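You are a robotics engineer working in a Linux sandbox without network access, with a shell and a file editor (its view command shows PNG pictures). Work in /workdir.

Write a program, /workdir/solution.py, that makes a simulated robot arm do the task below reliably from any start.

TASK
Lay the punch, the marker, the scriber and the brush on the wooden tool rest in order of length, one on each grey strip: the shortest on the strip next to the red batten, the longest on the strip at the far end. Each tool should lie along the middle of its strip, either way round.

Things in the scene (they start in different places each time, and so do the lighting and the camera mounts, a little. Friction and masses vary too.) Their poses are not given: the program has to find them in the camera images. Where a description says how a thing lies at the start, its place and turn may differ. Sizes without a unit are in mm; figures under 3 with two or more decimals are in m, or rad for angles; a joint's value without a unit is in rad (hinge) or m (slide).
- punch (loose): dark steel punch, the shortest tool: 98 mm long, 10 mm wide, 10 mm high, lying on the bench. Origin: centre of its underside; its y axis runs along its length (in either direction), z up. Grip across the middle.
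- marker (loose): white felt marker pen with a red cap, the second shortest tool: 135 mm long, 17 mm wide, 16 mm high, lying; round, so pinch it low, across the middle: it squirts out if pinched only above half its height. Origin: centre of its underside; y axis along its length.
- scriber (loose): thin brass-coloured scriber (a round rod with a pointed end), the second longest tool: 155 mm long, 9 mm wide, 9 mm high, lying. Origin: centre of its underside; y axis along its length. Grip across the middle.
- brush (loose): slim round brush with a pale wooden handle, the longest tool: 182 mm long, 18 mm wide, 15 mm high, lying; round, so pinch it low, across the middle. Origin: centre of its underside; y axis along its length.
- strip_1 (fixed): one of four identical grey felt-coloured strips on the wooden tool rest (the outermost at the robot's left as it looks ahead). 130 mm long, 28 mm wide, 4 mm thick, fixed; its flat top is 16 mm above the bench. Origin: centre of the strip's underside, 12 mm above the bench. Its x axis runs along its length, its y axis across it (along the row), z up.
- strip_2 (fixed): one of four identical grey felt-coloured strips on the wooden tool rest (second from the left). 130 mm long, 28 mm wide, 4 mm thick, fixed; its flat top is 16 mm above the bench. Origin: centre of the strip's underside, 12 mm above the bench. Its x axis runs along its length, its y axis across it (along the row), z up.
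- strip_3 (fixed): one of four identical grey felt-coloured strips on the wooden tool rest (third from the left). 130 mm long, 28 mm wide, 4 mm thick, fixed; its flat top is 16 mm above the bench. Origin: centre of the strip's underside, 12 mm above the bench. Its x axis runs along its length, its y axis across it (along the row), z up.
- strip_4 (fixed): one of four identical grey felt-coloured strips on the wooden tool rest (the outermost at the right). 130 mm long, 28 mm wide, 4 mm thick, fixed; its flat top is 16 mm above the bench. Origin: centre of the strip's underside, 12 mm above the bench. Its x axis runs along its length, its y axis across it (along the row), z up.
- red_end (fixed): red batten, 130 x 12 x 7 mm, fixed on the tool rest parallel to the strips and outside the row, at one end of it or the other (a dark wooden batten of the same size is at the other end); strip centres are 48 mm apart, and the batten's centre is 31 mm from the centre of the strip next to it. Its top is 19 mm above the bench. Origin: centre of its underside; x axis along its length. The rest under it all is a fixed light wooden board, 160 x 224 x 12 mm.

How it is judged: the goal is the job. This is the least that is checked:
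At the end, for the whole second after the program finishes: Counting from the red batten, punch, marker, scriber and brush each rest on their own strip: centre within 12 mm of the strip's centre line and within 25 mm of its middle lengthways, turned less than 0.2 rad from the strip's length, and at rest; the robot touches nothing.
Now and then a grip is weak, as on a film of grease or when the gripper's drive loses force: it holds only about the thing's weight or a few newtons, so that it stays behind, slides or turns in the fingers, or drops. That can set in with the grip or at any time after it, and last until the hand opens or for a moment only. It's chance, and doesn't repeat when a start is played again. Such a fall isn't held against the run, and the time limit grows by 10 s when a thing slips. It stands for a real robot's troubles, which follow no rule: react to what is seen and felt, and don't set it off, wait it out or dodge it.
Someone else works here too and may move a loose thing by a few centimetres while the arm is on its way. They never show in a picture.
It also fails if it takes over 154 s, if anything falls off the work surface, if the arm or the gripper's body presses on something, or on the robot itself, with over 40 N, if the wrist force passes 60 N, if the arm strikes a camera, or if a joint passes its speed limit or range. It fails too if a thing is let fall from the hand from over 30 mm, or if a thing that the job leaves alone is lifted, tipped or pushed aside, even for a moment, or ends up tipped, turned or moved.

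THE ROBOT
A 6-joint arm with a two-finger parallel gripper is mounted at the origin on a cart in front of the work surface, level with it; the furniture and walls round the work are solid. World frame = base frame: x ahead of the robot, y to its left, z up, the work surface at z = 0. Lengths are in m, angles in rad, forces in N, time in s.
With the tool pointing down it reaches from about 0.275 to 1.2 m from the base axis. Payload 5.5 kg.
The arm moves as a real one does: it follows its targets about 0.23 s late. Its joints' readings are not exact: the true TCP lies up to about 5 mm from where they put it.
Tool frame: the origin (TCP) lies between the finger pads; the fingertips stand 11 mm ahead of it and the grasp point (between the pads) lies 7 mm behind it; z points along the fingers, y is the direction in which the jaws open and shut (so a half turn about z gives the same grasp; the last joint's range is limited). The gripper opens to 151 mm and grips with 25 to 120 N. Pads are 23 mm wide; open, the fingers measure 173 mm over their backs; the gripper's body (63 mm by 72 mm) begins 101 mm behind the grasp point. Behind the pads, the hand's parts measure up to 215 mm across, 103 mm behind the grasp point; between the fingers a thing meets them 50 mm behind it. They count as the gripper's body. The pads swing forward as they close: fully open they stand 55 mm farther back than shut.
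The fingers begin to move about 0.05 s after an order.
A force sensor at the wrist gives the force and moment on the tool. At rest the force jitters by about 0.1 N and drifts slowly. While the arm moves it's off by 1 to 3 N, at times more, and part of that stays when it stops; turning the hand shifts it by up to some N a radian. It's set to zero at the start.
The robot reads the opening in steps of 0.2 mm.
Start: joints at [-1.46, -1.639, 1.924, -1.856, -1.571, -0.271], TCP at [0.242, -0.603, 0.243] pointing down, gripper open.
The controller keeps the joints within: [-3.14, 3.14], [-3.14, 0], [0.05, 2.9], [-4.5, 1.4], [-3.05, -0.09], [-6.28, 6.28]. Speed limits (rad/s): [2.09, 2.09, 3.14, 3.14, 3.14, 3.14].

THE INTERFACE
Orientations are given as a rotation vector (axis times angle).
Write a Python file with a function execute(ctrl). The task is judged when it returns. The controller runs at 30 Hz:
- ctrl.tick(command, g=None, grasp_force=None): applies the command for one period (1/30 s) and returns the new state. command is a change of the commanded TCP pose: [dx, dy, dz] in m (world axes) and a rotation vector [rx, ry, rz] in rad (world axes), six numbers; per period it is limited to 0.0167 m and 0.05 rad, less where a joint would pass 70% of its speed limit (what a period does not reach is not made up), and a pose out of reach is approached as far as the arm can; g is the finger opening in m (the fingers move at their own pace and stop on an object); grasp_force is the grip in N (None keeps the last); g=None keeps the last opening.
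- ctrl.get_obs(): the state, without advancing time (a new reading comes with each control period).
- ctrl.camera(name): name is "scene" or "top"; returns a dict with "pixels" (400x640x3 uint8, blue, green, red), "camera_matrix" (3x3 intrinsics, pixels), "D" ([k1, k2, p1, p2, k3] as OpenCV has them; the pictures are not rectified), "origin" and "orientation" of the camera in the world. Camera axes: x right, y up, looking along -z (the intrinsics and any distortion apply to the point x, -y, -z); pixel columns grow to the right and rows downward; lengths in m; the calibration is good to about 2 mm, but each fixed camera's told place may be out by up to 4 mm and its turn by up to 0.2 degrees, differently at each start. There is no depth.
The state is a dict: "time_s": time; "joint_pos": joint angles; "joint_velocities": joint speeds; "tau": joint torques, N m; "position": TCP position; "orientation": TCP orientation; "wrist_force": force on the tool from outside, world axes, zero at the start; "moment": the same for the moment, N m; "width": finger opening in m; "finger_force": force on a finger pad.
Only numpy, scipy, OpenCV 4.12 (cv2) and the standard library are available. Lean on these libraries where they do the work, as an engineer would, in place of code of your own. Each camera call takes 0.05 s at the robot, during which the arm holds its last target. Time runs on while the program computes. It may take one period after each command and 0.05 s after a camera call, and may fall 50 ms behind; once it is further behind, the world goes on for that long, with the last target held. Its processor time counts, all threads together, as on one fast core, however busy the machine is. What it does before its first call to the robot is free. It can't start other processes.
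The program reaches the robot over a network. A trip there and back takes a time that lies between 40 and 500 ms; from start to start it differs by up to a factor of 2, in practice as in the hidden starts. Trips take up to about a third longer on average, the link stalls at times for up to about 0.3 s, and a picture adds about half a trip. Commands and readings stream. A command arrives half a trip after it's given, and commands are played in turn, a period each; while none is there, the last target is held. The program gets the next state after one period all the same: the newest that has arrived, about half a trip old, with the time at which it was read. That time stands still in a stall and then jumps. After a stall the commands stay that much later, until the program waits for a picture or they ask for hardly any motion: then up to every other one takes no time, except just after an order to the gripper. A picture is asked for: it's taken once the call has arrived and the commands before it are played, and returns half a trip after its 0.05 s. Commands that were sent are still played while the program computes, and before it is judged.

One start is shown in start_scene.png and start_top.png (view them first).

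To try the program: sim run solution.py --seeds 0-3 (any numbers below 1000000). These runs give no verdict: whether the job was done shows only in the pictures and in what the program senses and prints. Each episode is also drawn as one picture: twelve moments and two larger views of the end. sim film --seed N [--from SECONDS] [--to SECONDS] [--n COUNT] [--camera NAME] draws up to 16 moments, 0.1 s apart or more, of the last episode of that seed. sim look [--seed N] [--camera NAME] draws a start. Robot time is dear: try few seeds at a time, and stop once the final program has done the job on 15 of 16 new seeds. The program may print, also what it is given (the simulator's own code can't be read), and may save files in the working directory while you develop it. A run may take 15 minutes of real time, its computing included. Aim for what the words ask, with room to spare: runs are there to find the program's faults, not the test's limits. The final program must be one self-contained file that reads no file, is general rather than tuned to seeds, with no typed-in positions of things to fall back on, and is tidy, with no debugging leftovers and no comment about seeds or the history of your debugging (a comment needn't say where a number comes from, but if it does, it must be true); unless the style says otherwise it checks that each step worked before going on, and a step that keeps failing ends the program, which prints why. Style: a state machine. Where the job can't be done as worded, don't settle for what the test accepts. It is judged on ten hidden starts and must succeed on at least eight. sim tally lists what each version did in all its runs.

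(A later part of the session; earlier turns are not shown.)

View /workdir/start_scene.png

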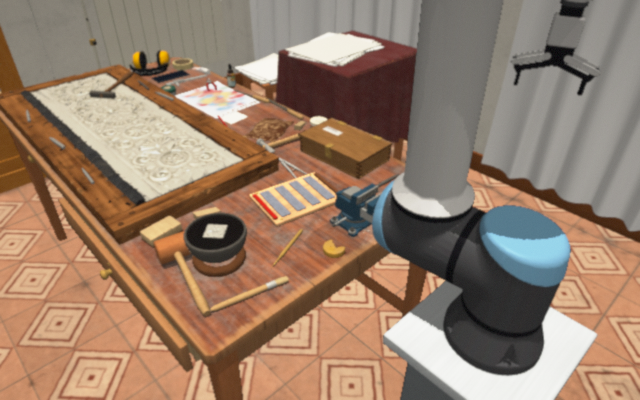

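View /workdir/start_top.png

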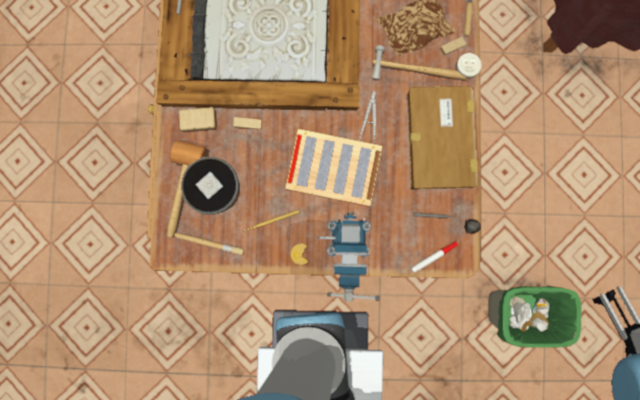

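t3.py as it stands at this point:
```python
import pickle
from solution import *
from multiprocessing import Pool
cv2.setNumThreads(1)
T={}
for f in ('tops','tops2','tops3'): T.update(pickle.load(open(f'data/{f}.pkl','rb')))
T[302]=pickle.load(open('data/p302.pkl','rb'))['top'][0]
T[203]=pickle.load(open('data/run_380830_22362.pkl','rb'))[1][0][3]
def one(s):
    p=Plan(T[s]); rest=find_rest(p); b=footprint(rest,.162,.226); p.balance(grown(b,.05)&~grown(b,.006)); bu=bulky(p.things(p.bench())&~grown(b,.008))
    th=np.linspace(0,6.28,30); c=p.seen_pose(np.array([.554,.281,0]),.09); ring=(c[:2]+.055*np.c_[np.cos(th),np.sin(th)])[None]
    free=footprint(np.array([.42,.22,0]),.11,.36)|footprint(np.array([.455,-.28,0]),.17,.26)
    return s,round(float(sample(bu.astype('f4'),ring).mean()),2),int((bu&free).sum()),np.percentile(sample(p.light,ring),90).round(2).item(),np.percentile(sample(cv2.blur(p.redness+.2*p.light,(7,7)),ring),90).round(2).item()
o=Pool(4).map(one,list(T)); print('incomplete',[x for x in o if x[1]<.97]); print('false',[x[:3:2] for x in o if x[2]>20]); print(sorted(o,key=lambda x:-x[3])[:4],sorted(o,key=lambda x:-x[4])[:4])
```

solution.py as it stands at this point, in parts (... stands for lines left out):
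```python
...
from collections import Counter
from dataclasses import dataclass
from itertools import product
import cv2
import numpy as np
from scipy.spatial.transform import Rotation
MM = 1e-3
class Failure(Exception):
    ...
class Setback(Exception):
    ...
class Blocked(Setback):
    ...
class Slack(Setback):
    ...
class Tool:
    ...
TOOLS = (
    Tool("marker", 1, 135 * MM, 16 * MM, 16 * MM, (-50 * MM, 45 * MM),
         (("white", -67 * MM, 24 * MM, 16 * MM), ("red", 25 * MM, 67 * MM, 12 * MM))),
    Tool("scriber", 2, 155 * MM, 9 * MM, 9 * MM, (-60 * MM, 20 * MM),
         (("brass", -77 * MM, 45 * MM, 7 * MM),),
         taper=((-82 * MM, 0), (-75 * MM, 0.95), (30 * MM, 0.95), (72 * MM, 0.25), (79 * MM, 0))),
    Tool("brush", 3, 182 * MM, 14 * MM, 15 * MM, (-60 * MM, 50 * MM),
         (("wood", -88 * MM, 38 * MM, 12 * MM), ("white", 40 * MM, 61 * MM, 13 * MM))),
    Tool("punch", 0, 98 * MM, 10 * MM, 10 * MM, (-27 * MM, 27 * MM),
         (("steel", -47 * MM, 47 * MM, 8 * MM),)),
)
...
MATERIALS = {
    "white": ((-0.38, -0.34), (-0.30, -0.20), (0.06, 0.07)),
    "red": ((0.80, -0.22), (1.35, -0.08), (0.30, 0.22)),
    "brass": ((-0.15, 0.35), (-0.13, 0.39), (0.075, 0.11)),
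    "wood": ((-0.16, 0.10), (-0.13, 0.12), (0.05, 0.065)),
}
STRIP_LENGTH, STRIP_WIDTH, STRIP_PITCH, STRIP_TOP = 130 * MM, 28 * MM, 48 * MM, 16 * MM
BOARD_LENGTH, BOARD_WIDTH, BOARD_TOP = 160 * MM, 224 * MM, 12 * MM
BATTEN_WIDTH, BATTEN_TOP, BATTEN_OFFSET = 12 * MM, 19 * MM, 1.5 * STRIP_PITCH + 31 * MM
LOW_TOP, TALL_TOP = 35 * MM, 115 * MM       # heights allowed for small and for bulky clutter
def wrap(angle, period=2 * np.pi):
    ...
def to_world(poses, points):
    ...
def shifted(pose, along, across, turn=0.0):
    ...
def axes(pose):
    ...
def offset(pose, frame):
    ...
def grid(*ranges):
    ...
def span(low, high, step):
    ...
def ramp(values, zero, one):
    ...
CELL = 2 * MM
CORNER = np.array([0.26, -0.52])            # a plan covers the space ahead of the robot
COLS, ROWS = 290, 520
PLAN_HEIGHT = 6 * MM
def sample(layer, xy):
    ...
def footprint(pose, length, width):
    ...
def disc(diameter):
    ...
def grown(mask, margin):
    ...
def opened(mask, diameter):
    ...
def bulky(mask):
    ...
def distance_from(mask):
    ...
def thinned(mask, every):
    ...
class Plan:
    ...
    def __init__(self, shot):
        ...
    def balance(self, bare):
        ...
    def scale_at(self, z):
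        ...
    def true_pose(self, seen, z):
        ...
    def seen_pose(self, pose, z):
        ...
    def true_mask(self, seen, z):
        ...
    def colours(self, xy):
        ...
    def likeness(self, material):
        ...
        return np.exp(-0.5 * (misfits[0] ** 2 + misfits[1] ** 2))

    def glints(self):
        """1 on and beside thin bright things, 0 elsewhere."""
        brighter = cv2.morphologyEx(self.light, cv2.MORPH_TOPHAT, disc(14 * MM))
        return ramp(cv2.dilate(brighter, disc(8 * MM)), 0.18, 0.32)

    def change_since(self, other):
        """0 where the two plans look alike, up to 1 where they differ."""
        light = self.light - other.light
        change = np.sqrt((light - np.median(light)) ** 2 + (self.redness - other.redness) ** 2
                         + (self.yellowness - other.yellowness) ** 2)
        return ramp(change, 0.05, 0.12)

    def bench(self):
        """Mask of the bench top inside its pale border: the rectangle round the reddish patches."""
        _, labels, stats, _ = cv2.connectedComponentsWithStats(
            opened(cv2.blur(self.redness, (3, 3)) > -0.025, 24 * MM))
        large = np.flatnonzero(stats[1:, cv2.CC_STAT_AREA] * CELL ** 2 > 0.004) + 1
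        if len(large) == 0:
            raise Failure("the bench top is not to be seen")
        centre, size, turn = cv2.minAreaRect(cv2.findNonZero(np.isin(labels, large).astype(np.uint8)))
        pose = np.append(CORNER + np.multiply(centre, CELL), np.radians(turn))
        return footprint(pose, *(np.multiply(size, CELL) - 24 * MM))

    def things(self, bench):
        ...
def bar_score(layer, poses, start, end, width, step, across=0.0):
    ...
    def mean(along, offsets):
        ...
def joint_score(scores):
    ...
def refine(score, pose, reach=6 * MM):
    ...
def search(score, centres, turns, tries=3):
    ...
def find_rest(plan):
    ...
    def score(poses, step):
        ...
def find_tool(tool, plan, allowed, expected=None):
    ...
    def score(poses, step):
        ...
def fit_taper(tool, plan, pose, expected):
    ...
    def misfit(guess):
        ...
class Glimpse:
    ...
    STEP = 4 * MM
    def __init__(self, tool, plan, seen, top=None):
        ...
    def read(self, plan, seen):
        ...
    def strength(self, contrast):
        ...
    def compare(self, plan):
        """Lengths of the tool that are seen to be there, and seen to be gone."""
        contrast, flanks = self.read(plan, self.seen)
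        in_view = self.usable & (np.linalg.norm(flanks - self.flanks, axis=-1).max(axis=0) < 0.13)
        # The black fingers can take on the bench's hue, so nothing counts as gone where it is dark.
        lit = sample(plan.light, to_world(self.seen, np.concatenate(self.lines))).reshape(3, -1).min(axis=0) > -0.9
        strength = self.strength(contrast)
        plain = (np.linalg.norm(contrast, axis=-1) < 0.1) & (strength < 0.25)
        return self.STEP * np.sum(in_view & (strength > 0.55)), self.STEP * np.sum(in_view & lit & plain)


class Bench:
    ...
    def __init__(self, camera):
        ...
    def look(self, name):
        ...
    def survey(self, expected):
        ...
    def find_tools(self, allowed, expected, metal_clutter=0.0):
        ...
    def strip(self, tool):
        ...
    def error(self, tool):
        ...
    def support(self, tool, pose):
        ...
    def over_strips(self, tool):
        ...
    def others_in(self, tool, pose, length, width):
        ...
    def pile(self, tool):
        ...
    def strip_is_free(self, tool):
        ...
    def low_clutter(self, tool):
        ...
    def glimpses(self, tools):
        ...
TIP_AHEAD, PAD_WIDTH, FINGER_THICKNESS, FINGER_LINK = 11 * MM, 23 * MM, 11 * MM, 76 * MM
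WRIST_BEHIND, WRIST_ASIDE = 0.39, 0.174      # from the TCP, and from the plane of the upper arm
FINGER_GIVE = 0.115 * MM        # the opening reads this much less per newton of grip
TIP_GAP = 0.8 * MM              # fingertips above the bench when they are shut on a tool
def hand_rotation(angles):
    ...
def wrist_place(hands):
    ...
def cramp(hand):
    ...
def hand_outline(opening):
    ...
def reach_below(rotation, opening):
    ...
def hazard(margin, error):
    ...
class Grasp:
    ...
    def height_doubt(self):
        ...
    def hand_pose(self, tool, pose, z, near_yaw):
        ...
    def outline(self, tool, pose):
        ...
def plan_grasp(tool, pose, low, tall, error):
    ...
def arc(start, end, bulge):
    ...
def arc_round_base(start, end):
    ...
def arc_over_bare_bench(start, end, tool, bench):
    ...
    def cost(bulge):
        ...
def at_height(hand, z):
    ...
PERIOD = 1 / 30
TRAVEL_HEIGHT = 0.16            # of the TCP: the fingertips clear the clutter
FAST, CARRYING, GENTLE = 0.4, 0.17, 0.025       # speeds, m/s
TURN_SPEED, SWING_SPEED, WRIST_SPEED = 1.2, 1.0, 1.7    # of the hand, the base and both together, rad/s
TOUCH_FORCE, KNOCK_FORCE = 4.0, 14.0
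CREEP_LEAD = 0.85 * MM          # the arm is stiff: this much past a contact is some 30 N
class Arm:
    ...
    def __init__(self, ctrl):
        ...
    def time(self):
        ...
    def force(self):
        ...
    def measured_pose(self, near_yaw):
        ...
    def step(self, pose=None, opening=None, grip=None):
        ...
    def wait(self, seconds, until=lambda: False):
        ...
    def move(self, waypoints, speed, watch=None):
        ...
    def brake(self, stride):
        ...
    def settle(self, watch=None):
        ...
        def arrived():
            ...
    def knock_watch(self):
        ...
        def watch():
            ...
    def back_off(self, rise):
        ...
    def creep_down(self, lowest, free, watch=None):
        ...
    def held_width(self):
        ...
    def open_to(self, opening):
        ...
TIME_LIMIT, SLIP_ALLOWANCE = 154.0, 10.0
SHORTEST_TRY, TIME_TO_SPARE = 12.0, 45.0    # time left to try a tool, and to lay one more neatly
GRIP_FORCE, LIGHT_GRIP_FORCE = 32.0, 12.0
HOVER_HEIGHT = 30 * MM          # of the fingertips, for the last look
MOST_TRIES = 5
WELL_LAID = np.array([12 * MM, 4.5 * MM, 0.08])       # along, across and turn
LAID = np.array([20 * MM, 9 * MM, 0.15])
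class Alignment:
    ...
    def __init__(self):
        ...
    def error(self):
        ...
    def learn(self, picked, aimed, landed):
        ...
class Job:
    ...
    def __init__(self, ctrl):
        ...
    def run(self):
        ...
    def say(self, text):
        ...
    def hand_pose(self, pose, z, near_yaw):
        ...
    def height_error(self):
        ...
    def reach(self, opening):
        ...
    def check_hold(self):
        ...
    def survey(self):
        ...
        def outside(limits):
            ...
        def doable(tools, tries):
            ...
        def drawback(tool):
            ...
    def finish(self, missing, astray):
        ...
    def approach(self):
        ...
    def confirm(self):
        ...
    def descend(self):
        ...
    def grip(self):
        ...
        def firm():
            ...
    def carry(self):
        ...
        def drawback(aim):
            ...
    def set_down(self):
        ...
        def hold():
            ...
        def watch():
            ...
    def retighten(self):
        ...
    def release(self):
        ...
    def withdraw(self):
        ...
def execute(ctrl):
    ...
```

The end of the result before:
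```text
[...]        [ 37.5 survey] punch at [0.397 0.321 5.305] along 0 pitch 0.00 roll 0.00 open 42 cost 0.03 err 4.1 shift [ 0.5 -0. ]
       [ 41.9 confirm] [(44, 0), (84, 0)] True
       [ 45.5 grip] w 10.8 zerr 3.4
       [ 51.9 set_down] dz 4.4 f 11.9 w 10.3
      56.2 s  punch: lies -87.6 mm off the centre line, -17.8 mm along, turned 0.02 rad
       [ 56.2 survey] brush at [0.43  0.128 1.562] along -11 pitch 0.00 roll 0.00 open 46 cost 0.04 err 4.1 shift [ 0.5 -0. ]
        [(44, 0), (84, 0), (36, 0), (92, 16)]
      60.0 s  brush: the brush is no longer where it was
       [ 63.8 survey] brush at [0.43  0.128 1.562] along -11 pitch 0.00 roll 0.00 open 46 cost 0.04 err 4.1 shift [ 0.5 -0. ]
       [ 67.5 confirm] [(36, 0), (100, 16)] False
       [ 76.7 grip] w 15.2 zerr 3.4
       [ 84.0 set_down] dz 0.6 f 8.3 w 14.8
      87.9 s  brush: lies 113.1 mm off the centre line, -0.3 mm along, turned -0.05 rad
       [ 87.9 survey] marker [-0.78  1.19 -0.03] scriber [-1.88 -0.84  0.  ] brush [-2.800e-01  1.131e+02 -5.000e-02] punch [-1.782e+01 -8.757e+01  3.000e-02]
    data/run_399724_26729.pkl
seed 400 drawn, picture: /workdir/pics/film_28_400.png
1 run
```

```bash
cd /workdir && cat > t8.py <<'E'
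import sys,pickle
import solution as S
from solution import *
log,pics,ev=pickle.load(open(sys.argv[1],'rb'))
tops=[p[3] for p in pics if p[0]=='survey' and p[1]=='top']; it=iter(tops)
b=Bench(lambda n:next(it)); rows=[]
xy=grid(np.linspace(.12,-.12,200),np.linspace(.15,-.15,250)); fr=b.rest.copy(); fr[2]=wrap(fr[2],np.pi); w=to_world(fr,xy).reshape(200,250,2)
g=lambda x:cv2.cvtColor((np.clip(sample(x.astype('f4'),w),0,1)*255).astype('u1'),8)
_s=S.search
def srch(*a,**k):
    r=_s(*a,**k); print('   ',None if r[0] is None else (offset(r[0],b.rest)*[1e3,1e3,1]).round(1),round(r[1],2)); return r
S.search=srch
ex={}
for k in range(len(tops)):
    if k:
        print(k); ex=dict(b.poses)
        for t in TOOLS:
            if t.name in ev[k][1] and np.hypot(*(ev[k][1][t.name]-ev[0][1][t.name])[:2])>.05: ex[t]=b.strip(t)
        b.survey(ex)
    p=b.plan; ch=p.change_since(b.first)
    im=np.dstack([sample(p.pixels[...,c].copy(),w) for c in range(3)])
    rows.append(np.hstack([im,g(ch)]+[g(p.likeness(m)*ch) for m in ('steel','wood','white','brass')]+[g(p.light-b.first.light+.5)]))
cv2.imwrite('a.png',np.vstack(rows))
E
python3 t8.py data/run_399724_26729.pkl
```

View /workdir/a.png

```text
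1
    [-136.6 -241.3    0.7] 0.93
    [ -0.8 -24.6   0. ] 0.66
    [-211.1   72.5   -1.5] 0.95
    [-254.7  263.    -0.9] 0.88
2
    [ 2.4 26.1 -0. ] 0.68
    [ -0.8 -24.6   0. ] 0.66
    [-211.1   72.5   -1.5] 0.95
    [-254.9  263.3   -0.9] 0.87
3
    [ 2.4 26.1 -0. ] 0.68
    [ -0.8 -24.6   0. ] 0.66
    [-211.1   72.5   -1.5] 0.95
    [ 1.7 75.1  0.1] 0.45
    [-15.4 -15.2   0. ] 0.64
4
    [ 2.4 26.1 -0. ] 0.68
    [ -0.8 -24.6   0. ] 0.66
    [-211.1   72.5   -1.5] 0.95
    [ 1.7 75.2  0.1] 0.46
    [-15.4 -15.2   0. ] 0.63
5
    [ 2.4 26.1 -0. ] 0.68
    [ -1.4 -24.6   0. ] 0.66
    [  4.6 -72.3   0.1] 0.4
    [ 2.8 42.2 -0.1] 0.45
    [-0.6 75.2  0.1] 0.45
    [ 17.9 -62.2   0. ] 0.85
```

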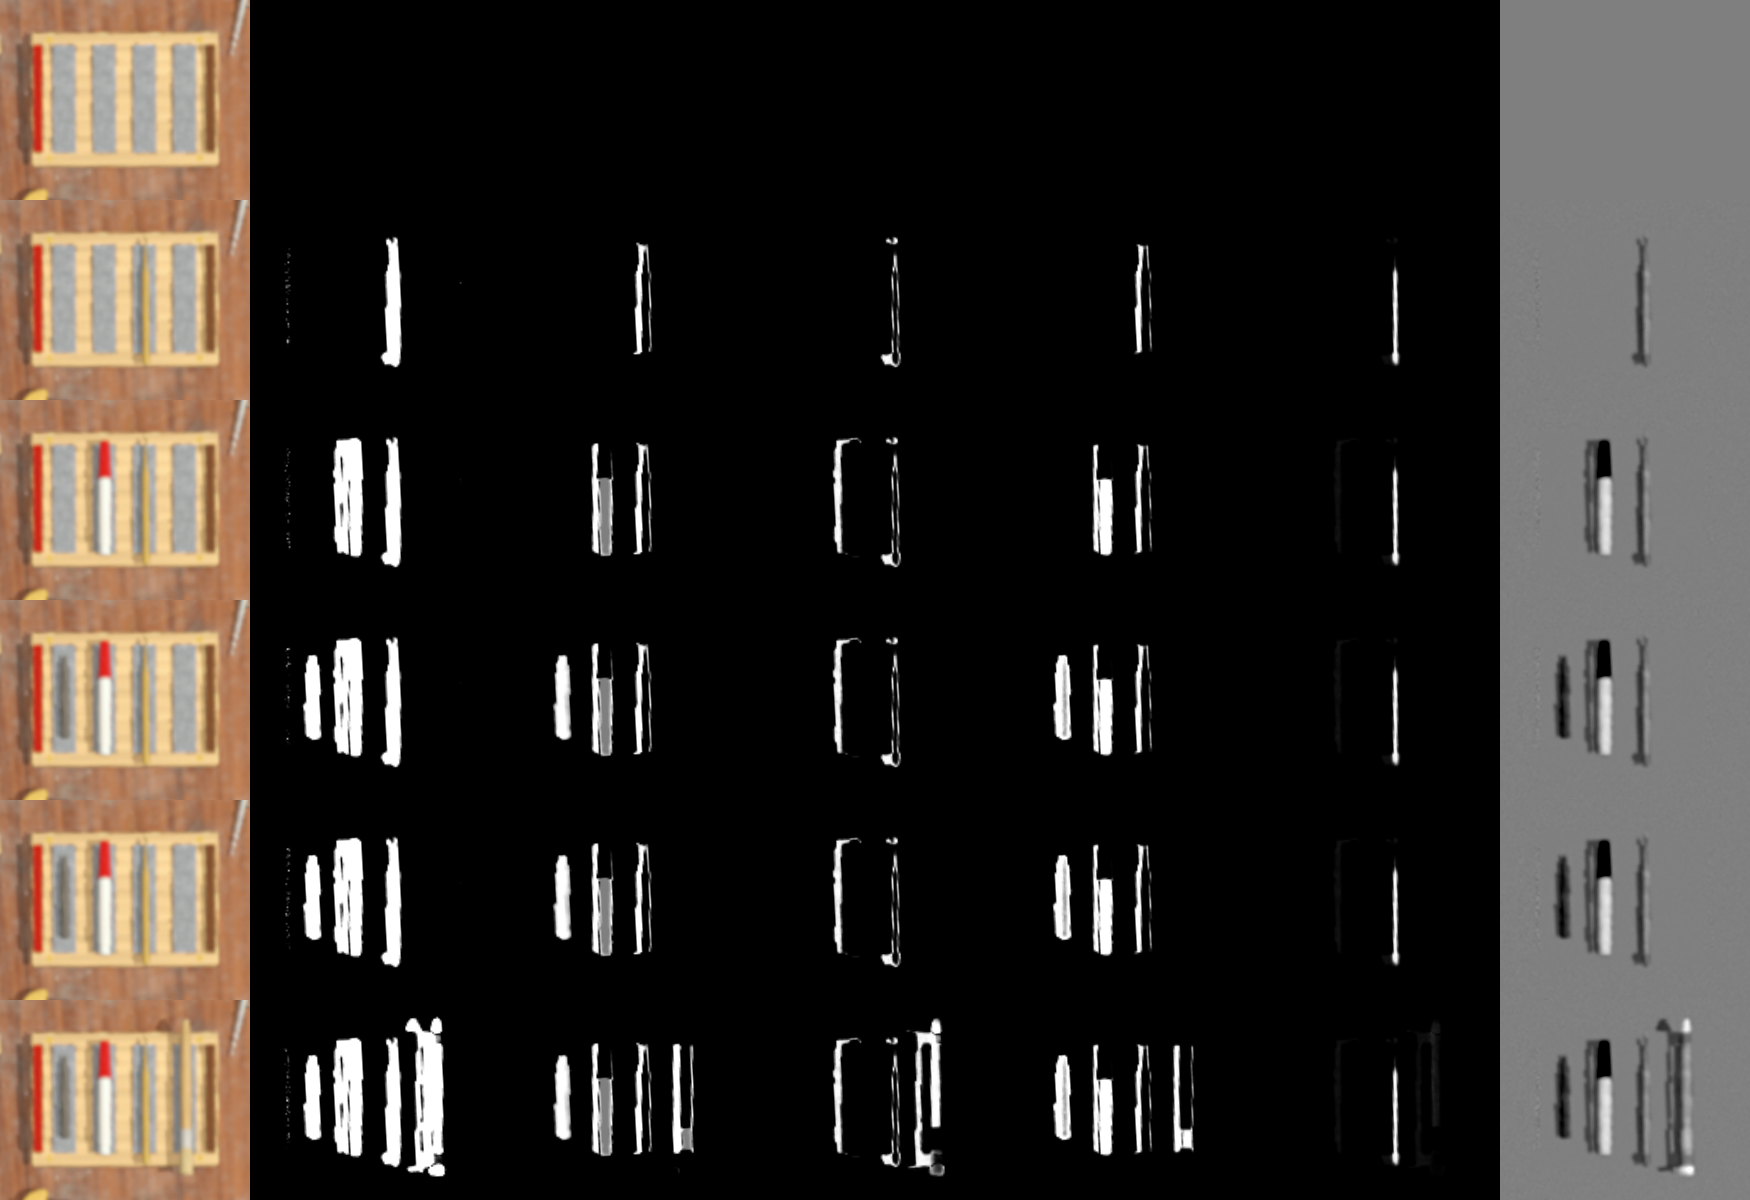

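```bash
cd /workdir && cat > t9.py <<'E'
import sys,pickle,glob
from solution import *
np.set_printoptions(precision=2,suppress=True,linewidth=220)
for f in sorted(glob.glob('data/run_*')):
    log,pics,ev=pickle.load(open(f,'rb'))
    tops=[p[3] for p in pics if p[0]=='survey' and p[1]=='top']; it=iter([tops[0],tops[-1]])
    b=Bench(lambda n:next(it)); b.survey({}); p,q=b.plan,b.first
    D=np.dstack([p.light-q.light,p.redness-q.redness,p.yellowness-q.yellowness])
    st=np.zeros_like(b.top); tl=st.copy(); out=[]
    for t in TOOLS:
        s=p.seen_pose(b.strip(t),STRIP_TOP); st|=footprint(s,.12,.02)
        pose=b.seen[t] if t in b.seen and abs(b.error(t)[1])<.01 else shifted(s,0,0)
        tl|=footprint(pose,t.length+.01,t.width+.007)
        if t.name=='punch': out.append('punch %s'%np.median(D[footprint(pose,.06,.003)],axis=0))
        if t.name=='brush': out.append('ferr %s'%np.median(D[footprint(shifted(pose,.05,0),.012,.006)],axis=0))
    for n,m in (('strip',st&~tl),('board',b.board&~grown(st,.008)&~tl)):
        m=m&(D[...,0]<-.12); out.append('%s %d %s'%(n,m.sum(),np.percentile(D[m],[10,50,90],axis=0).T.ravel() if m.sum()>15 else ''))
    print(f[9:-4],*out)
E
python3 t9.py
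```

```text
377291_22368 ferr [0.28 0.02 0.06] punch [-0.28  0.06  0.1 ] strip 0  board 0 
380830_22362 ferr [0.37 0.03 0.08] punch [-0.4   0.06  0.12] strip 0  board 0 
394205_22073 ferr [0.21 0.05 0.05] punch [-0.36  0.08  0.09] strip 0  board 0 
399724_26729 ferr [0.08 0.18 0.37] punch [-0.35  0.07  0.1 ] strip 60 [-0.23 -0.17 -0.13 -0.01 -0.    0.   -0.01 -0.    0.01] board 353 [-0.25 -0.21 -0.13  0.02  0.03  0.03  0.02  0.03  0.04]
405602_22360 ferr [0.23 0.03 0.06] punch [-0.32  0.07  0.11] strip 0  board 0 
406195_21873 ferr [0.17 0.04 0.05] punch [-0.01 -0.   -0.  ] strip 0  board 2 
408004_21573 ferr [ 0.27 -0.01  0.09] punch [-0.22  0.05  0.13] strip 0  board 2 
408046_21222 ferr [0.22 0.02 0.06] punch [-0.33  0.05  0.11] strip 0  board 0 
410296_21260 ferr [0.19 0.03 0.06] punch [-0.32  0.06  0.11] strip 0  board 0 
411557_22336 ferr [0.22 0.02 0.05] punch [-0.27  0.05  0.1 ] strip 0  board 0 
411557_22686 ferr [0.23 0.02 0.05] punch [-0.26  0.05  0.1 ] strip 1  board 0 
411557_22863 ferr [0.23 0.02 0.05] punch [-0.27  0.05  0.1 ] strip 0  board 0
```

```bash
cd /workdir && python3 - <<'E'
s=open('solution.py').read()
a=s.index('    def change_since'); b=s.index('    def bench(self)')
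s=s[:a]+'''    def change_since(self, other):
        """0 where the two plans look alike but for a new shadow, up to 1 where they differ."""
        light = self.light - other.light
        brighter = np.maximum(light - np.median(light), 0)
        change = np.sqrt(brighter ** 2 + (self.redness - other.redness) ** 2
                         + (self.yellowness - other.yellowness) ** 2)
        return ramp(change, 0.045, 0.095)

'''+s[b:]
open('solution.py','w').write(s)
E
python3 t8.py data/run_399724_26729.pkl; cp a.png b.png; cat hov.py
cat > t10.py <<'E'
import pickle,glob,sys
import solution as S
from solution import *
Q=[]; _s=S.search; _f=S.find_tool; R={}
def srch(*a,**k):
    r=_s(*a,**k); Q.append(r[1]); return r
def ft(tool,plan,allowed,e=None):
    r=_f(tool,plan,allowed,e); q=Q[-1]
    if r is not None: _f(tool,plan,allowed*~footprint(r,tool.length+.01,tool.width+.004),e)
    R[tool]=(q,Q[-1]); return r
S.search=srch; S.find_tool=ft
for f in sorted(glob.glob('data/run_*')):
    log,pics,ev=pickle.load(open(f,'rb')); tops=[p[3] for p in pics if p[0]=='survey' and p[1]=='top']; it=iter(tops)
    b=Bench(lambda n:next(it)); out=[]
    for k in range(1,len(tops)):
        b.survey({})
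        out.append(' '.join('%s(%.0f,%.1f|%.2f/%.2f)'%(t.name[0],*(b.error(t)[:2]*1e3),*R[t]) if t in b.poses else t.name+'MISSING' for t in TOOLS))
    print(f,*out,sep='\n   ')
E
python3 t10.py
```

View /workdir/b.png

```text
1
    [-136.6 -241.3    0.7] 0.93
    [ -0.8 -24.6   0. ] 0.67
    [-211.1   72.5   -1.5] 0.95
    [-254.7  263.    -0.9] 0.88
2
    [ 2.8 23.5  0. ] 0.97
    [ -0.8 -24.6   0. ] 0.67
    [-211.1   72.5   -1.5] 0.95
    [-254.9  263.3   -0.9] 0.87
3
    [ 2.8 23.5  0. ] 0.97
    [ -0.3 -24.6   0. ] 0.67
    [-211.1   72.5   -1.5] 0.95
    [ 2.4 72.5  0. ] 0.88
4
    [ 2.8 23.5  0. ] 0.97
    [ -0.8 -24.6   0. ] 0.67
    [-211.1   72.5   -1.5] 0.95
    [ 2.4 72.5  0. ] 0.88
5
    [ 2.8 23.5  0. ] 0.97
    [ -1.4 -24.6   0. ] 0.66
    [  5.1 -73.3   0. ] 0.9
    [ 2.4 72.5  0. ] 0.87
import sys,pickle
from solution import *
ims=[]
for f in sys.argv[1:]:
  log,pics,ev=pickle.load(open(f,'rb')); T=np.array([l['time_s'] for l in log])
  for i,(st,n,t,p) in enumerate(pics):
    if st=='confirm' and n=='top':
        pos=log[np.searchsorted(T,t)]['position']; row=[]
        for q in (pics[i-2],pics[i],pics[i-1],pics[i+1]):
            P=Plan(q[3]).pixels; xy=grid(np.linspace(.11,-.11,220),np.linspace(.11,-.11,220)).reshape(220,220,2)+pos[:2]
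            row.append(np.dstack([sample(P[...,c].copy(),xy) for c in range(3)]))
        ims.append(np.hstack(row))
if len(ims)%2: ims.append(ims[0]*0)
cv2.imwrite('a.png',np.vstack([np.hstack(ims[i:i+2]) for i in range(0,len(ims),2)]))
data/run_377291_22368.pkl
   m(-189,-210.4|0.94/0.08) s(-3,3.3|0.77/0.01) b(-204,337.4|0.92/0.02) p(-218,73.8|0.87/0.11)
   m(0,-0.4|0.96/0.08) s(-3,3.3|0.77/0.01) b(-204,337.4|0.92/0.02) p(-217,74.3|0.87/0.12)
   m(0,-0.4|0.96/0.09) s(-3,3.2|0.77/0.00) b(-204,337.4|0.92/0.02) p(-1,0.2|0.86/0.13)
   m(0,-0.4|0.96/0.09) s(-3,3.3|0.77/0.01) b(-204,337.3|0.92/0.02) p(-1,0.2|0.88/0.09)
   m(0,0.7|0.96/0.09) s(-3,3.3|0.77/0.00) b(1,0.2|0.93/0.02) p(-1,0.2|0.87/0.12)
data/run_380830_22362.pkl
   m(-228,-278.2|0.95/0.08) s(3,6.0|0.68/0.00) b(-139,-254.6|0.80/0.06) p(-212,24.4|0.92/0.07)
   m(-228,-278.8|0.95/0.09) s(2,6.0|0.68/0.00) b(-138,-254.2|0.80/0.06) p(1,0.4|0.90/0.11)
   m(0,0.7|0.97/0.09) s(0,6.0|0.68/0.00) b(-138,-254.4|0.80/0.07) p(1,0.4|0.91/0.07)
   m(0,0.7|0.98/0.09) s(2,6.0|0.67/0.18) b(-2,0.6|0.75/0.07) p(1,0.4|0.90/0.08)
   m(0,0.7|0.97/0.09) s(1,-0.2|0.69/0.18) b(-2,0.8|0.74/0.07) p(1,0.4|0.90/0.05)
data/run_394205_22073.pkl
   m(-6,-4.5|0.97/0.09) s(44,298.1|0.87/0.00) b(112,370.7|0.95/0.11) p(237,-137.0|0.89/0.08)
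   m(-6,-4.5|0.97/0.06) s(44,297.1|0.87/0.00) b(-1,-0.0|0.87/0.10) p(237,-136.9|0.89/0.05)
   m(-6,-4.5|0.96/0.09) s(44,297.7|0.87/0.00) b(-1,-0.0|0.87/0.02) p(1,-1.0|0.87/0.10)
   m(-6,-4.5|0.97/0.09) s(3,-0.6|0.71/0.00) b(-1,-0.0|0.87/0.02) p(1,-0.7|0.88/0.07)
   m(-6,-4.5|0.96/0.09) s(-35,-1.1|0.64/0.00) b(-1,-0.4|0.87/0.06) p(1,-1.0|0.88/0.08)
   m(-6,-4.5|0.96/0.09) s(3,-0.5|0.74/0.00) b(-1,-0.4|0.87/0.02) p(1,-0.7|0.88/0.07)
data/run_399724_26729.pkl
   m(-137,-265.4|0.93/0.09) s(-1,-0.9|0.67/0.00) b(-211,144.2|0.95/0.10) p(-255,191.2|0.88/0.07)
   m(-0,-1.1|0.97/0.09) s(-1,-0.9|0.67/0.00) b(-211,144.2|0.95/0.03) p(-255,191.7|0.87/0.03)
   m(-0,-1.1|0.97/0.11) s(-1,-0.9|0.67/0.00) b(-211,144.2|0.95/0.13) p(-0,-0.7|0.88/0.05)
   m(-0,-1.1|0.97/0.11) s(-1,-0.9|0.67/0.00) b(-211,144.2|0.95/0.07) p(-1,-0.7|0.88/0.06)
   m(-0,-1.1|0.97/0.11) s(-1,-0.9|0.66/0.00) b(2,-1.0|0.90/0.13) p(-1,-0.7|0.87/0.05)
data/run_405602_22360.pkl
   m(-47,-382.8|0.94/0.07) s(-193,-252.0|0.85/0.01) b(-192,118.1|0.93/0.11) p(-247,170.1|0.90/0.11)
   m(-47,-382.8|0.94/0.07) s(-6,-2.5|0.70/0.00) b(-193,118.2|0.93/0.11) p(-247,170.1|0.90/0.08)
   m(-47,-382.8|0.94/0.10) s(-6,-2.7|0.70/0.00) b(-192,118.3|0.93/0.03) p(-1,-0.2|0.90/0.11)
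   m(-47,-382.8|0.94/0.10) s(-6,-2.6|0.71/0.00) b(1,0.0|0.91/0.04) p(-1,-0.2|0.90/0.12)
   m(-1,1.6|0.97/0.10) s(-6,-2.5|0.70/0.00) b(0,0.3|0.91/0.03) p(-1,-0.2|0.91/0.11)
data/run_406195_21873.pkl
   m(-223,143.7|0.94/0.06) s(-106,-195.8|0.81/0.00) b(-187,-180.8|0.88/0.00) p(-182,205.2|0.85/0.02)
   m(-223,143.7|0.94/0.06) s(6,1.9|0.62/0.00) b(-187,-180.8|0.88/0.01) p(-182,205.2|0.86/0.02)
   m(-1,0.1|0.96/0.06) s(5,1.9|0.61/0.00) b(-187,-180.8|0.88/0.02) p(-182,205.2|0.86/0.02)
   m(-1,0.1|0.96/0.06) s(6,1.7|0.61/0.00) b(-0,0.2|0.86/0.02) p(-182,205.2|0.86/0.06)
   m(-0,0.1|0.96/0.06) s(-32,0.1|0.55/0.00) b(-0,0.2|0.87/0.03) p(-182,205.2|0.86/0.04)
   m(-1,0.1|0.96/0.06) s(4,0.3|0.59/0.00) b(-0,0.2|0.86/0.03) p(-182,205.2|0.85/0.03)
   m(-1,0.1|0.96/0.06) s(5,-0.5|0.59/0.00) b(-0,0.2|0.86/0.02) p(-182,205.2|0.85/0.06)
   m(-1,0.1|0.96/0.06) s(4,0.3|0.59/0.00) b(-1,0.4|0.87/0.01) p(-182,205.2|0.85/0.13)
data/run_408004_21573.pkl
   m(-147,183.6|0.94/0.07) s(-6,-1.8|0.80/0.00) b(-291,-261.8|0.90/0.03) p(-162,-328.1|0.91/0.09)
   m(-147,183.6|0.94/0.06) s(-6,-1.8|0.80/0.00) b(2,-0.7|0.89/0.03) p(-162,-328.1|0.91/0.07)
   m(-147,183.6|0.94/0.06) s(-6,-1.6|0.80/0.00) b(2,-0.5|0.89/0.04) p(-0,-1.0|0.88/0.10)
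   m(0,1.3|0.97/0.06) s(-6,-1.6|0.80/0.00) b(2,-0.7|0.89/0.03) p(-0,-1.0|0.87/0.11)
data/run_408046_21222.pkl
   m(-236,168.2|0.92/0.06) s(5,1.7|0.75/0.00) b(-105,-240.1|0.85/0.02) p(-157,-21.6|0.90/0.05)
   m(-236,168.3|0.92/0.06) s(5,1.7|0.75/0.00) b(-105,-240.1|0.85/0.02) p(-157,-21.8|0.91/0.06)
   m(1,0.3|0.92/0.06) s(6,1.7|0.75/0.00) b(-105,-240.1|0.85/0.02) p(-157,-21.8|0.91/0.05)
   m(1,0.3|0.92/0.05) s(6,1.7|0.75/0.00) b(-1,1.6|0.85/0.02) p(-157,-21.8|0.90/0.04)
   m(1,0.3|0.92/0.07) s(6,1.5|0.75/0.00) b(-1,1.6|0.86/0.02) p(-1,-0.0|0.88/0.05)
data/run_410296_21260.pkl
   m(-164,-240.7|0.95/0.09) s(-9,7.1|0.72/0.00) b(-265,-259.7|0.93/0.01) p(-124,36.7|0.83/0.07)
   m(0,-0.2|0.97/0.09) s(-9,6.9|0.73/0.00) b(-264,-259.7|0.93/0.01) p(-124,36.7|0.84/0.05)
   m(0,-0.2|0.97/0.08) s(-9,7.2|0.73/0.00) b(2,0.2|0.86/0.03) p(-124,36.7|0.83/0.09)
   m(0,-0.2|0.97/0.09) s(-9,7.1|0.72/0.00) b(2,-0.0|0.86/0.05) p(-3,-0.7|0.87/0.08)
   m(0,-0.2|0.97/0.10) s(3,0.3|0.72/0.00) b(2,0.2|0.86/0.05) p(-1,-0.7|0.88/0.07)
data/run_411557_22336.pkl
   m(-0,-0.5|0.97/0.10) s(88,380.6|0.86/0.00) b(229,35.4|0.96/0.27) p(309,-326.9|0.93/0.08)
   m(-0,-0.5|0.97/0.10) s(-3,0.4|0.74/0.00) b(229,35.4|0.96/0.27) p(309,-326.9|0.93/0.09)
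   m(-0,-0.5|0.97/0.10) s(-3,0.4|0.74/0.00) b(229,35.5|0.96/0.09) p(2,-0.0|0.83/0.09)
   m(-0,-0.5|0.97/0.10) s(-3,0.4|0.74/0.00) b(-1,-0.0|0.87/0.09) p(2,0.0|0.82/0.07)
data/run_411557_22686.pkl
   m(-0,-0.8|0.97/0.10) s(87,380.1|0.86/0.00) b(229,35.5|0.96/0.27) p(309,-326.9|0.92/0.05)
   m(-0,3.4|0.96/0.10) s(-3,23.8|0.85/0.00) b(229,35.5|0.96/0.27) p(309,-326.9|0.92/0.08)
   m(0,3.1|0.97/0.09) s(-4,23.8|0.85/0.00) b(229,35.4|0.96/0.12) p(13,1.0|0.74/0.08)
   m(1,3.4|0.97/0.10) s(-3,23.8|0.85/0.00) b(-2,0.4|0.87/0.13) p(13,1.0|0.75/0.07)
   m(1,3.4|0.97/0.10) s(-4,23.7|0.84/0.00) b(-1,0.4|0.87/0.09) p(-0,0.4|0.81/0.09)
   m(0,2.7|0.96/0.10) s(1,0.5|0.74/0.00) b(-1,0.4|0.87/0.09) p(-0,0.3|0.81/0.08)
data/run_411557_22863.pkl
   m(61,-21.9|0.97/0.10) s(88,380.2|0.86/0.00) b(229,35.4|0.96/0.27) p(309,-326.9|0.92/0.08)
   m(61,-21.9|0.97/0.10) s(88,380.2|0.86/0.00) b(229,35.4|0.96/0.09) p(2,0.7|0.84/0.10)
   m(61,-21.9|0.97/0.10) s(88,380.2|0.86/0.00) b(-100,22.3|0.29/0.09) p(2,0.7|0.84/0.07)
   m(61,-21.9|0.97/0.10) s(88,380.6|0.86/0.00) b(-0,0.3|0.87/0.09) p(2,0.5|0.85/0.09)
   m(-1,1.2|0.96/0.10) s(88,380.6|0.86/0.00) b(0,0.3|0.86/0.09) p(2,0.7|0.83/0.09)
   m(-1,1.2|0.96/0.10) s(-1,-0.2|0.74/0.00) b(0,0.4|0.86/0.09) p(2,0.7|0.83/0.10)
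```

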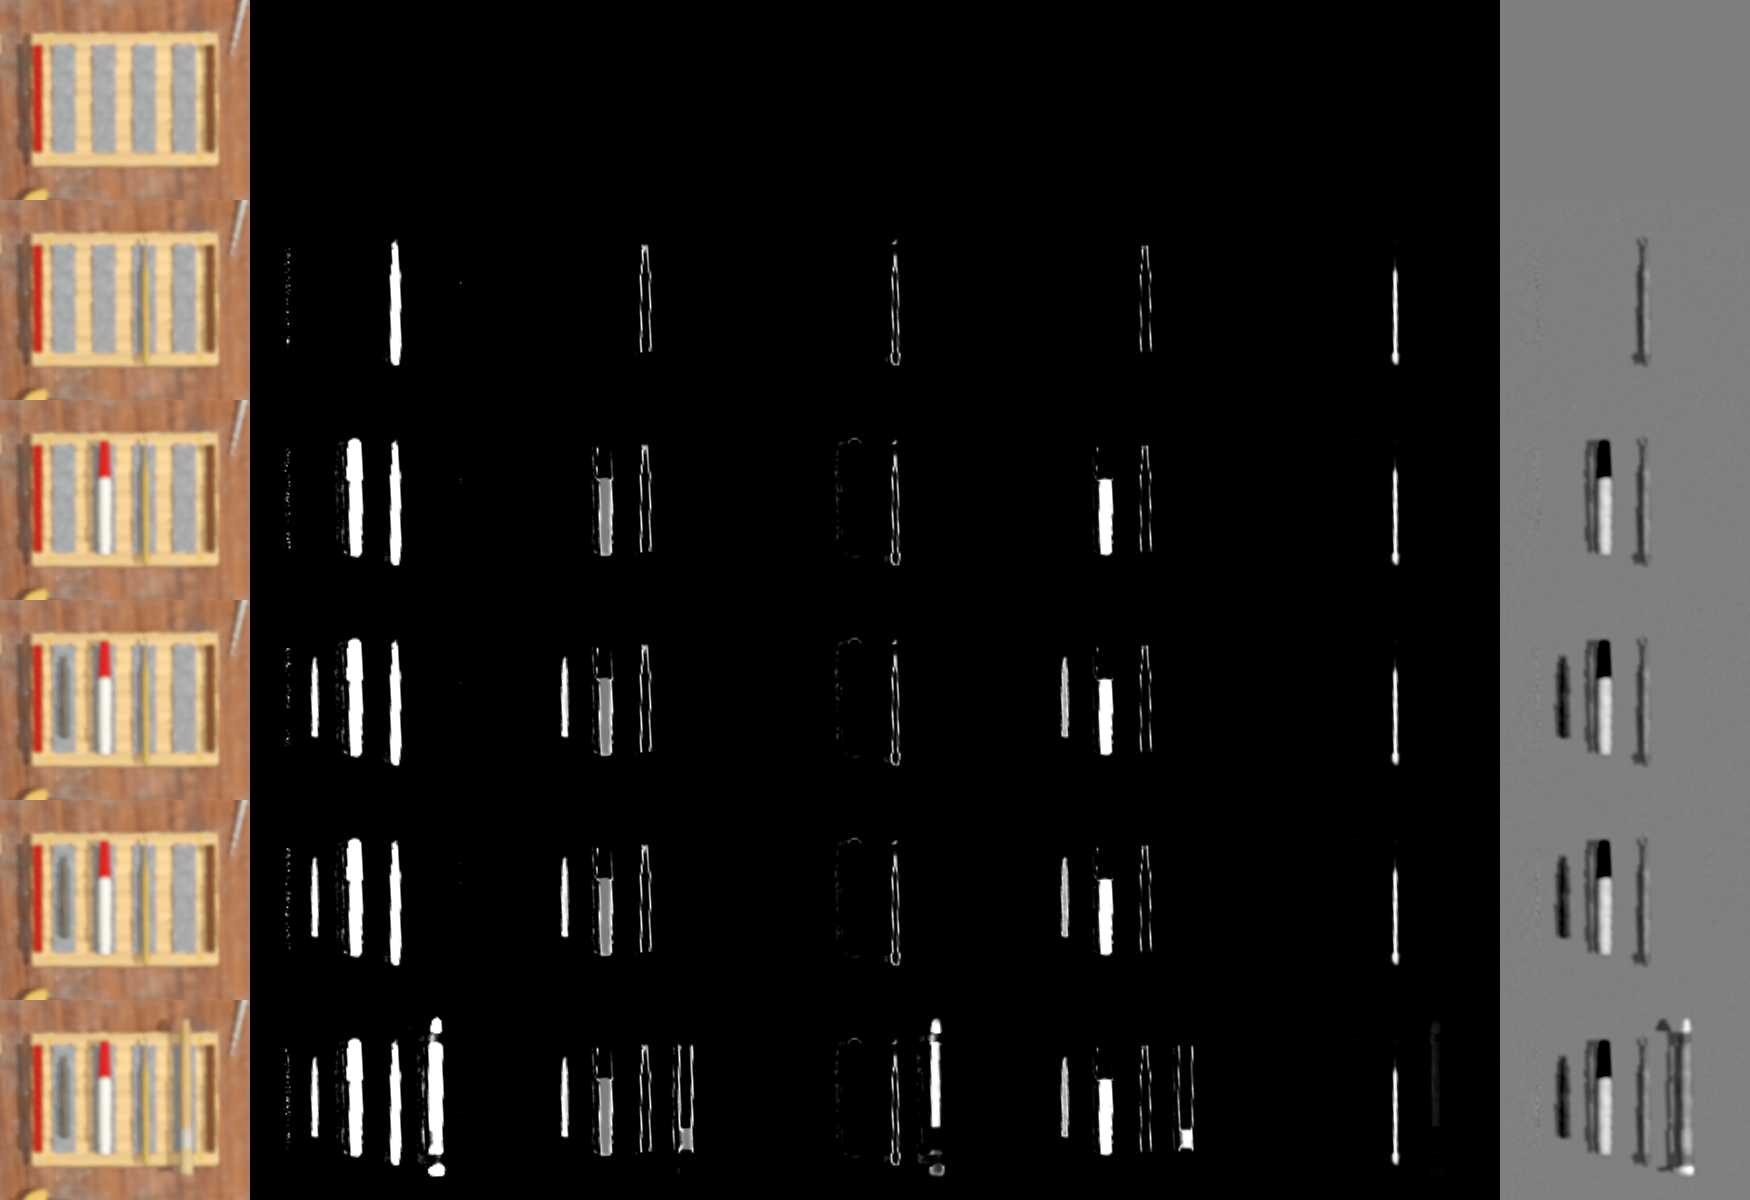

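```bash
cd /workdir && python3 - <<'E'
s=open('solution.py').read()
a=s.index('    def change_since'); b=s.index('    def bench(self)')
s=s[:a]+'''    def change_since(self, other):
        """0 where the two plans look alike, up to 1 where they differ."""
        light = self.light - other.light
        light -= np.median(light)
        # A patch that is merely darker is a shadow, unless it is a wooden handle on the wooden rest.
        light *= np.where(light < 0, self.likeness("wood"), 1)
        change = np.sqrt(light ** 2 + (self.redness - other.redness) ** 2
                         + (self.yellowness - other.yellowness) ** 2)
        return ramp(change, 0.045, 0.095)

'''+s[b:]
open('solution.py','w').write(s)
E
python3 t10.py | grep -A6 -E "399724|22863|22686|380830"
cat > t11.py <<'E'
import pickle,glob,sys
from solution import *
from multiprocessing import Pool
cv2.setNumThreads(1)
T={}
for f in ('tops','tops2','tops3'): T.update(pickle.load(open(f'data/{f}.pkl','rb')))
def one(s):
    b=Bench(lambda n:T[s]); p=b.plan; D=np.dstack([p.light,p.redness,p.yellowness]); t=TOOLS[3]
    st=np.median(D[footprint(p.seen_pose(b.strip(t),STRIP_TOP),.1,.012)],axis=0)
    pu=np.median(D[footprint(b.seen[t],.06,.003)],axis=0)
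    return s,np.hypot(*(pu-st)[1:]),*(pu-st),*st
o=np.array(Pool(4).map(one,list(T))); np.set_printoptions(precision=2,suppress=True)
print(np.percentile(o[:,1],[0,1,5,25,50,100])); print(o[np.argsort(o[:,1])[:10]])
E
python3 t11.py; python3 hov.py data/run_399724_26729.pkl
```

View /workdir/a.png

```text
data/run_380830_22362.pkl
   m(-228,-278.2|0.95/0.08) s(2,6.0|0.68/0.00) b(-139,-254.6|0.80/0.06) p(-212,24.4|0.92/0.07)
   m(-228,-278.8|0.95/0.09) s(2,6.0|0.68/0.00) b(-138,-254.2|0.80/0.06) p(1,0.4|0.90/0.11)
   m(0,0.7|0.97/0.09) s(2,6.0|0.68/0.00) b(-138,-254.4|0.80/0.09) p(1,0.4|0.91/0.07)
   m(0,0.7|0.98/0.09) s(2,6.0|0.67/0.17) b(-2,0.9|0.80/0.09) p(1,0.4|0.90/0.13)
   m(0,0.7|0.97/0.09) s(1,-0.2|0.69/0.16) b(-2,0.6|0.79/0.09) p(1,0.4|0.90/0.05)
data/run_394205_22073.pkl
--
data/run_399724_26729.pkl
   m(-137,-265.4|0.93/0.09) s(-1,-0.9|0.66/0.00) b(-211,144.2|0.95/0.10) p(-255,191.2|0.88/0.07)
   m(-0,-1.1|0.97/0.09) s(-1,-0.9|0.66/0.00) b(-211,144.2|0.95/0.17) p(-255,191.7|0.87/0.03)
   m(-0,-1.1|0.97/0.11) s(-1,-0.9|0.66/0.00) b(-211,144.2|0.95/0.16) p(-0,-0.7|0.88/0.05)
   m(-0,-1.1|0.97/0.11) s(-1,-0.9|0.66/0.00) b(-211,144.2|0.95/0.16) p(-1,-0.7|0.88/0.06)
   m(-0,-1.1|0.97/0.11) s(-1,-0.9|0.66/0.00) b(2,-1.0|0.86/0.16) p(-1,-0.7|0.87/0.05)
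data/run_405602_22360.pkl
--
data/run_411557_22686.pkl
   m(-0,-0.8|0.97/0.10) s(87,380.1|0.86/0.00) b(229,35.5|0.96/0.27) p(309,-326.9|0.92/0.05)
   m(-0,3.4|0.96/0.10) s(-3,23.9|0.83/0.00) b(229,35.5|0.96/0.27) p(309,-326.9|0.92/0.08)
   m(1,3.4|0.97/0.09) s(-3,23.9|0.84/0.00) b(229,35.4|0.96/0.17) p(13,1.0|0.75/0.08)
   m(1,3.4|0.97/0.10) s(-3,23.8|0.83/0.00) b(-2,0.3|0.92/0.17) p(13,1.0|0.75/0.07)
   m(1,3.4|0.97/0.10) s(-3,23.9|0.83/0.00) b(-2,0.3|0.92/0.09) p(-0,0.4|0.81/0.09)
   m(0,2.7|0.96/0.10) s(1,0.5|0.74/0.00) b(-2,0.1|0.92/0.09) p(-0,0.3|0.81/0.08)
data/run_411557_22863.pkl
   m(61,-21.9|0.97/0.10) s(88,380.2|0.86/0.00) b(229,35.4|0.96/0.27) p(309,-326.9|0.92/0.08)
   m(61,-21.9|0.97/0.10) s(88,380.2|0.86/0.00) b(229,35.4|0.96/0.09) p(2,0.7|0.84/0.10)
   m(61,-21.9|0.97/0.10) s(88,380.2|0.86/0.00) b(1,22.9|0.90/0.09) p(2,0.7|0.84/0.07)
   m(61,-21.9|0.97/0.10) s(88,380.6|0.86/0.00) b(0,0.6|0.92/0.09) p(2,0.5|0.85/0.09)
   m(-1,1.2|0.96/0.10) s(88,380.6|0.86/0.00) b(0,0.4|0.92/0.09) p(2,0.7|0.83/0.09)
   m(-1,1.2|0.96/0.10) s(-1,-0.2|0.74/0.00) b(0,0.4|0.92/0.09) p(2,0.7|0.83/0.10)
[0.07 0.09 0.1  0.12 0.13 0.21]
[[2088.      0.07   -0.33    0.02    0.07    0.25   -0.2    -0.2 ]
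 [2011.      0.09   -0.34    0.02    0.08    0.32   -0.26   -0.22]
 [2068.      0.09   -0.31   -0.01    0.09    0.26   -0.25   -0.23]
 [1067.      0.09   -0.3     0.05    0.07    0.33   -0.32   -0.22]
 [2133.      0.09   -0.33    0.02    0.09    0.29   -0.26   -0.21]
 [  21.      0.09   -0.38    0.03    0.09    0.33   -0.29   -0.23]
 [2074.      0.09   -0.27    0.04    0.08    0.21   -0.25   -0.21]
 [2138.      0.09    0.09    0.05    0.08   -0.09   -0.28   -0.21]
 [1042.      0.1    -0.36    0.04    0.09    0.33   -0.32   -0.25]
 [2032.      0.1    -0.36    0.05    0.08    0.37   -0.33   -0.23]]
```

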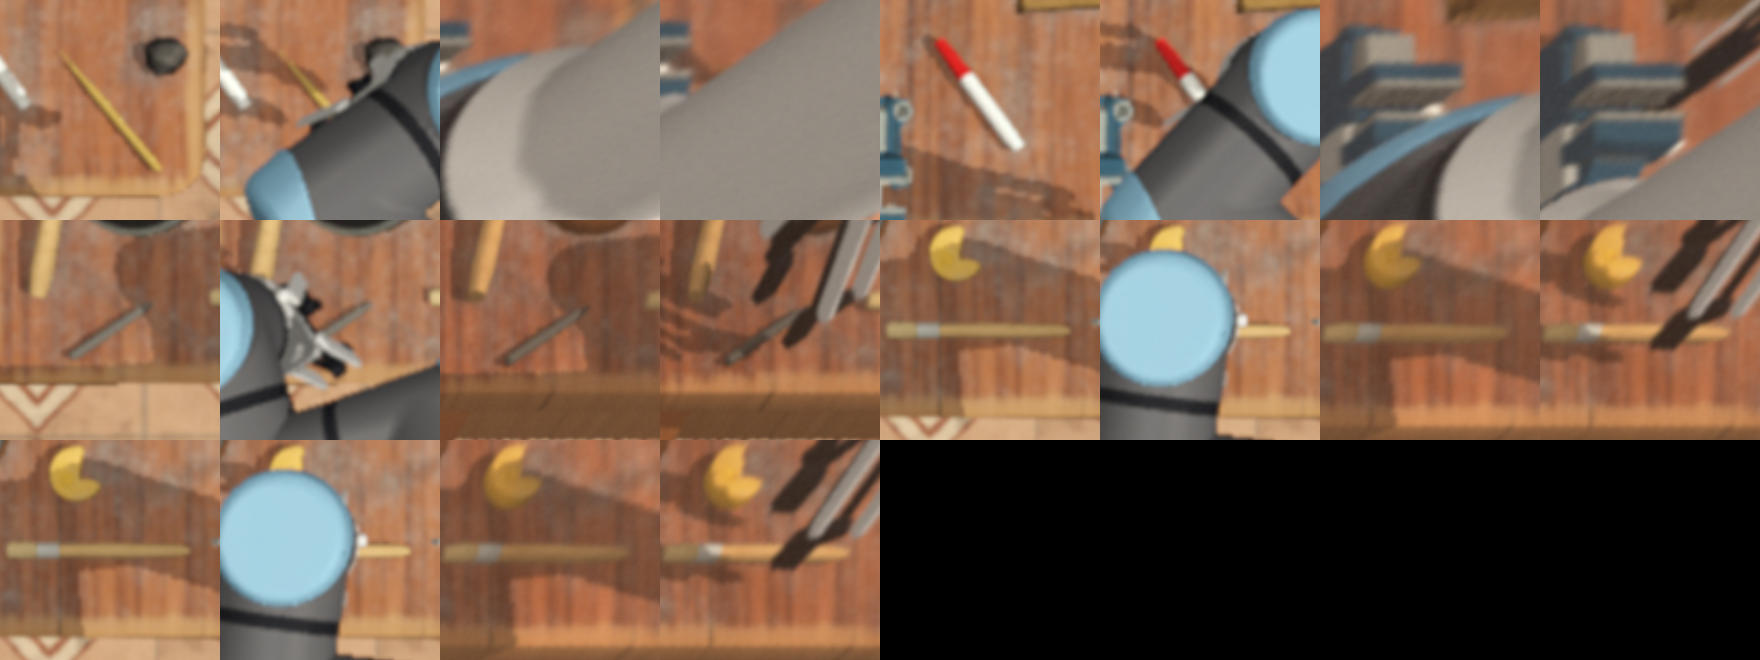

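```bash
cd /workdir && python3 - <<'E'
s=open('solution.py').read()
old='''        plain = (np.linalg.norm(contrast, axis=-1) < 0.1) & (strength < 0.25)
        return self.STEP * np.sum(in_view & (strength > 0.55)), self.STEP * np.sum(in_view & lit & plain)
'''
new='''        there = in_view & (strength > 0.55)
        gone = in_view & lit & (np.linalg.norm(contrast, axis=-1) < 0.1) & (strength < 0.25)
        # A gap with the tool on both sides of it is only hidden.
        gone &= ~(np.logical_or.accumulate(there) & np.logical_or.accumulate(there[::-1])[::-1])
        return self.STEP * there.sum(), self.STEP * gone.sum()
'''
assert old in s; s=s.replace(old,new).replace("ramp(change, 0.045, 0.095)","ramp(change, 0.04, 0.085)")
open('solution.py','w').write(s)
E
cat > t12.py <<'E'
import pickle,glob,sys
sys.path.insert(0,'old')
import solution as S, solution_v11 as O, numpy as np
from solution import *
for f in sorted(glob.glob('data/run_*')):
    log,pics,ev=pickle.load(open(f,'rb')); T=np.array([l['time_s'] for l in log]); cur={}; b=None; out=[]
    for i,(st,n,t,p) in enumerate(pics):
        cur[n]=p
        if st=='survey' and n=='top':
            if b is None: b=Bench(lambda n:cur[n])
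            else: b.survey(dict(b.poses))
        if st=='survey' and n=='scene': G=b.glimpses(list(b.poses))
        if st=='confirm' and n=='scene':
            pos=log[min(np.searchsorted(T,t),len(T)-1)]['position']; tool=min(b.poses,key=lambda k:np.hypot(*(b.poses[k][:2]-pos[:2])))
            r=[tuple(int(round(x*1e3)) for x in (*G[tool][c].compare(b.look(c)),O.Glimpse.compare(G[tool][c],b.look(c))[1])) for c in ('top','scene')]
            if any(x[2] for x in r): out.append((tool.name,round(t),r))
    print(f,out)
E
python3 t12.py; python3 t10.py > /tmp/t10.txt; grep -c MISSING /tmp/t10.txt; python3 - <<'E'
import re,numpy as np
s=open('/tmp/t10.txt').read()
for k in 'msbp':
    a=np.array(re.findall(k+r'\([^|]*\|([\d.-]+)/([\d.-]+)\)',s),float); print(k,a[:,0].min(),a[:,1].max())
E
```

```text
data/run_377291_22368.pkl []
data/run_380830_22362.pkl []
data/run_394205_22073.pkl [('scriber', 106, [(0, 0, 0), (100, 4, 4)])]
data/run_399724_26729.pkl [('brush', 60, [(36, 0, 0), (92, 0, 16)]), ('brush', 68, [(36, 0, 0), (100, 0, 16)])]
data/run_405602_22360.pkl []
data/run_406195_21873.pkl [('scriber', 66, [(0, 44, 44), (76, 0, 0)]), ('scriber', 84, [(0, 68, 68), (72, 0, 12)])]
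data/run_408004_21573.pkl [('marker', 62, [(120, 0, 0), (0, 8, 8)])]
data/run_408046_21222.pkl [('marker', 23, [(44, 0, 0), (84, 0, 8)])]
data/run_410296_21260.pkl []
data/run_411557_22336.pkl []
data/run_411557_22686.pkl []
data/run_411557_22863.pkl []
0
m 0.92 0.12
s 0.55 0.17
b 0.79 0.27
p 0.79 0.21
```

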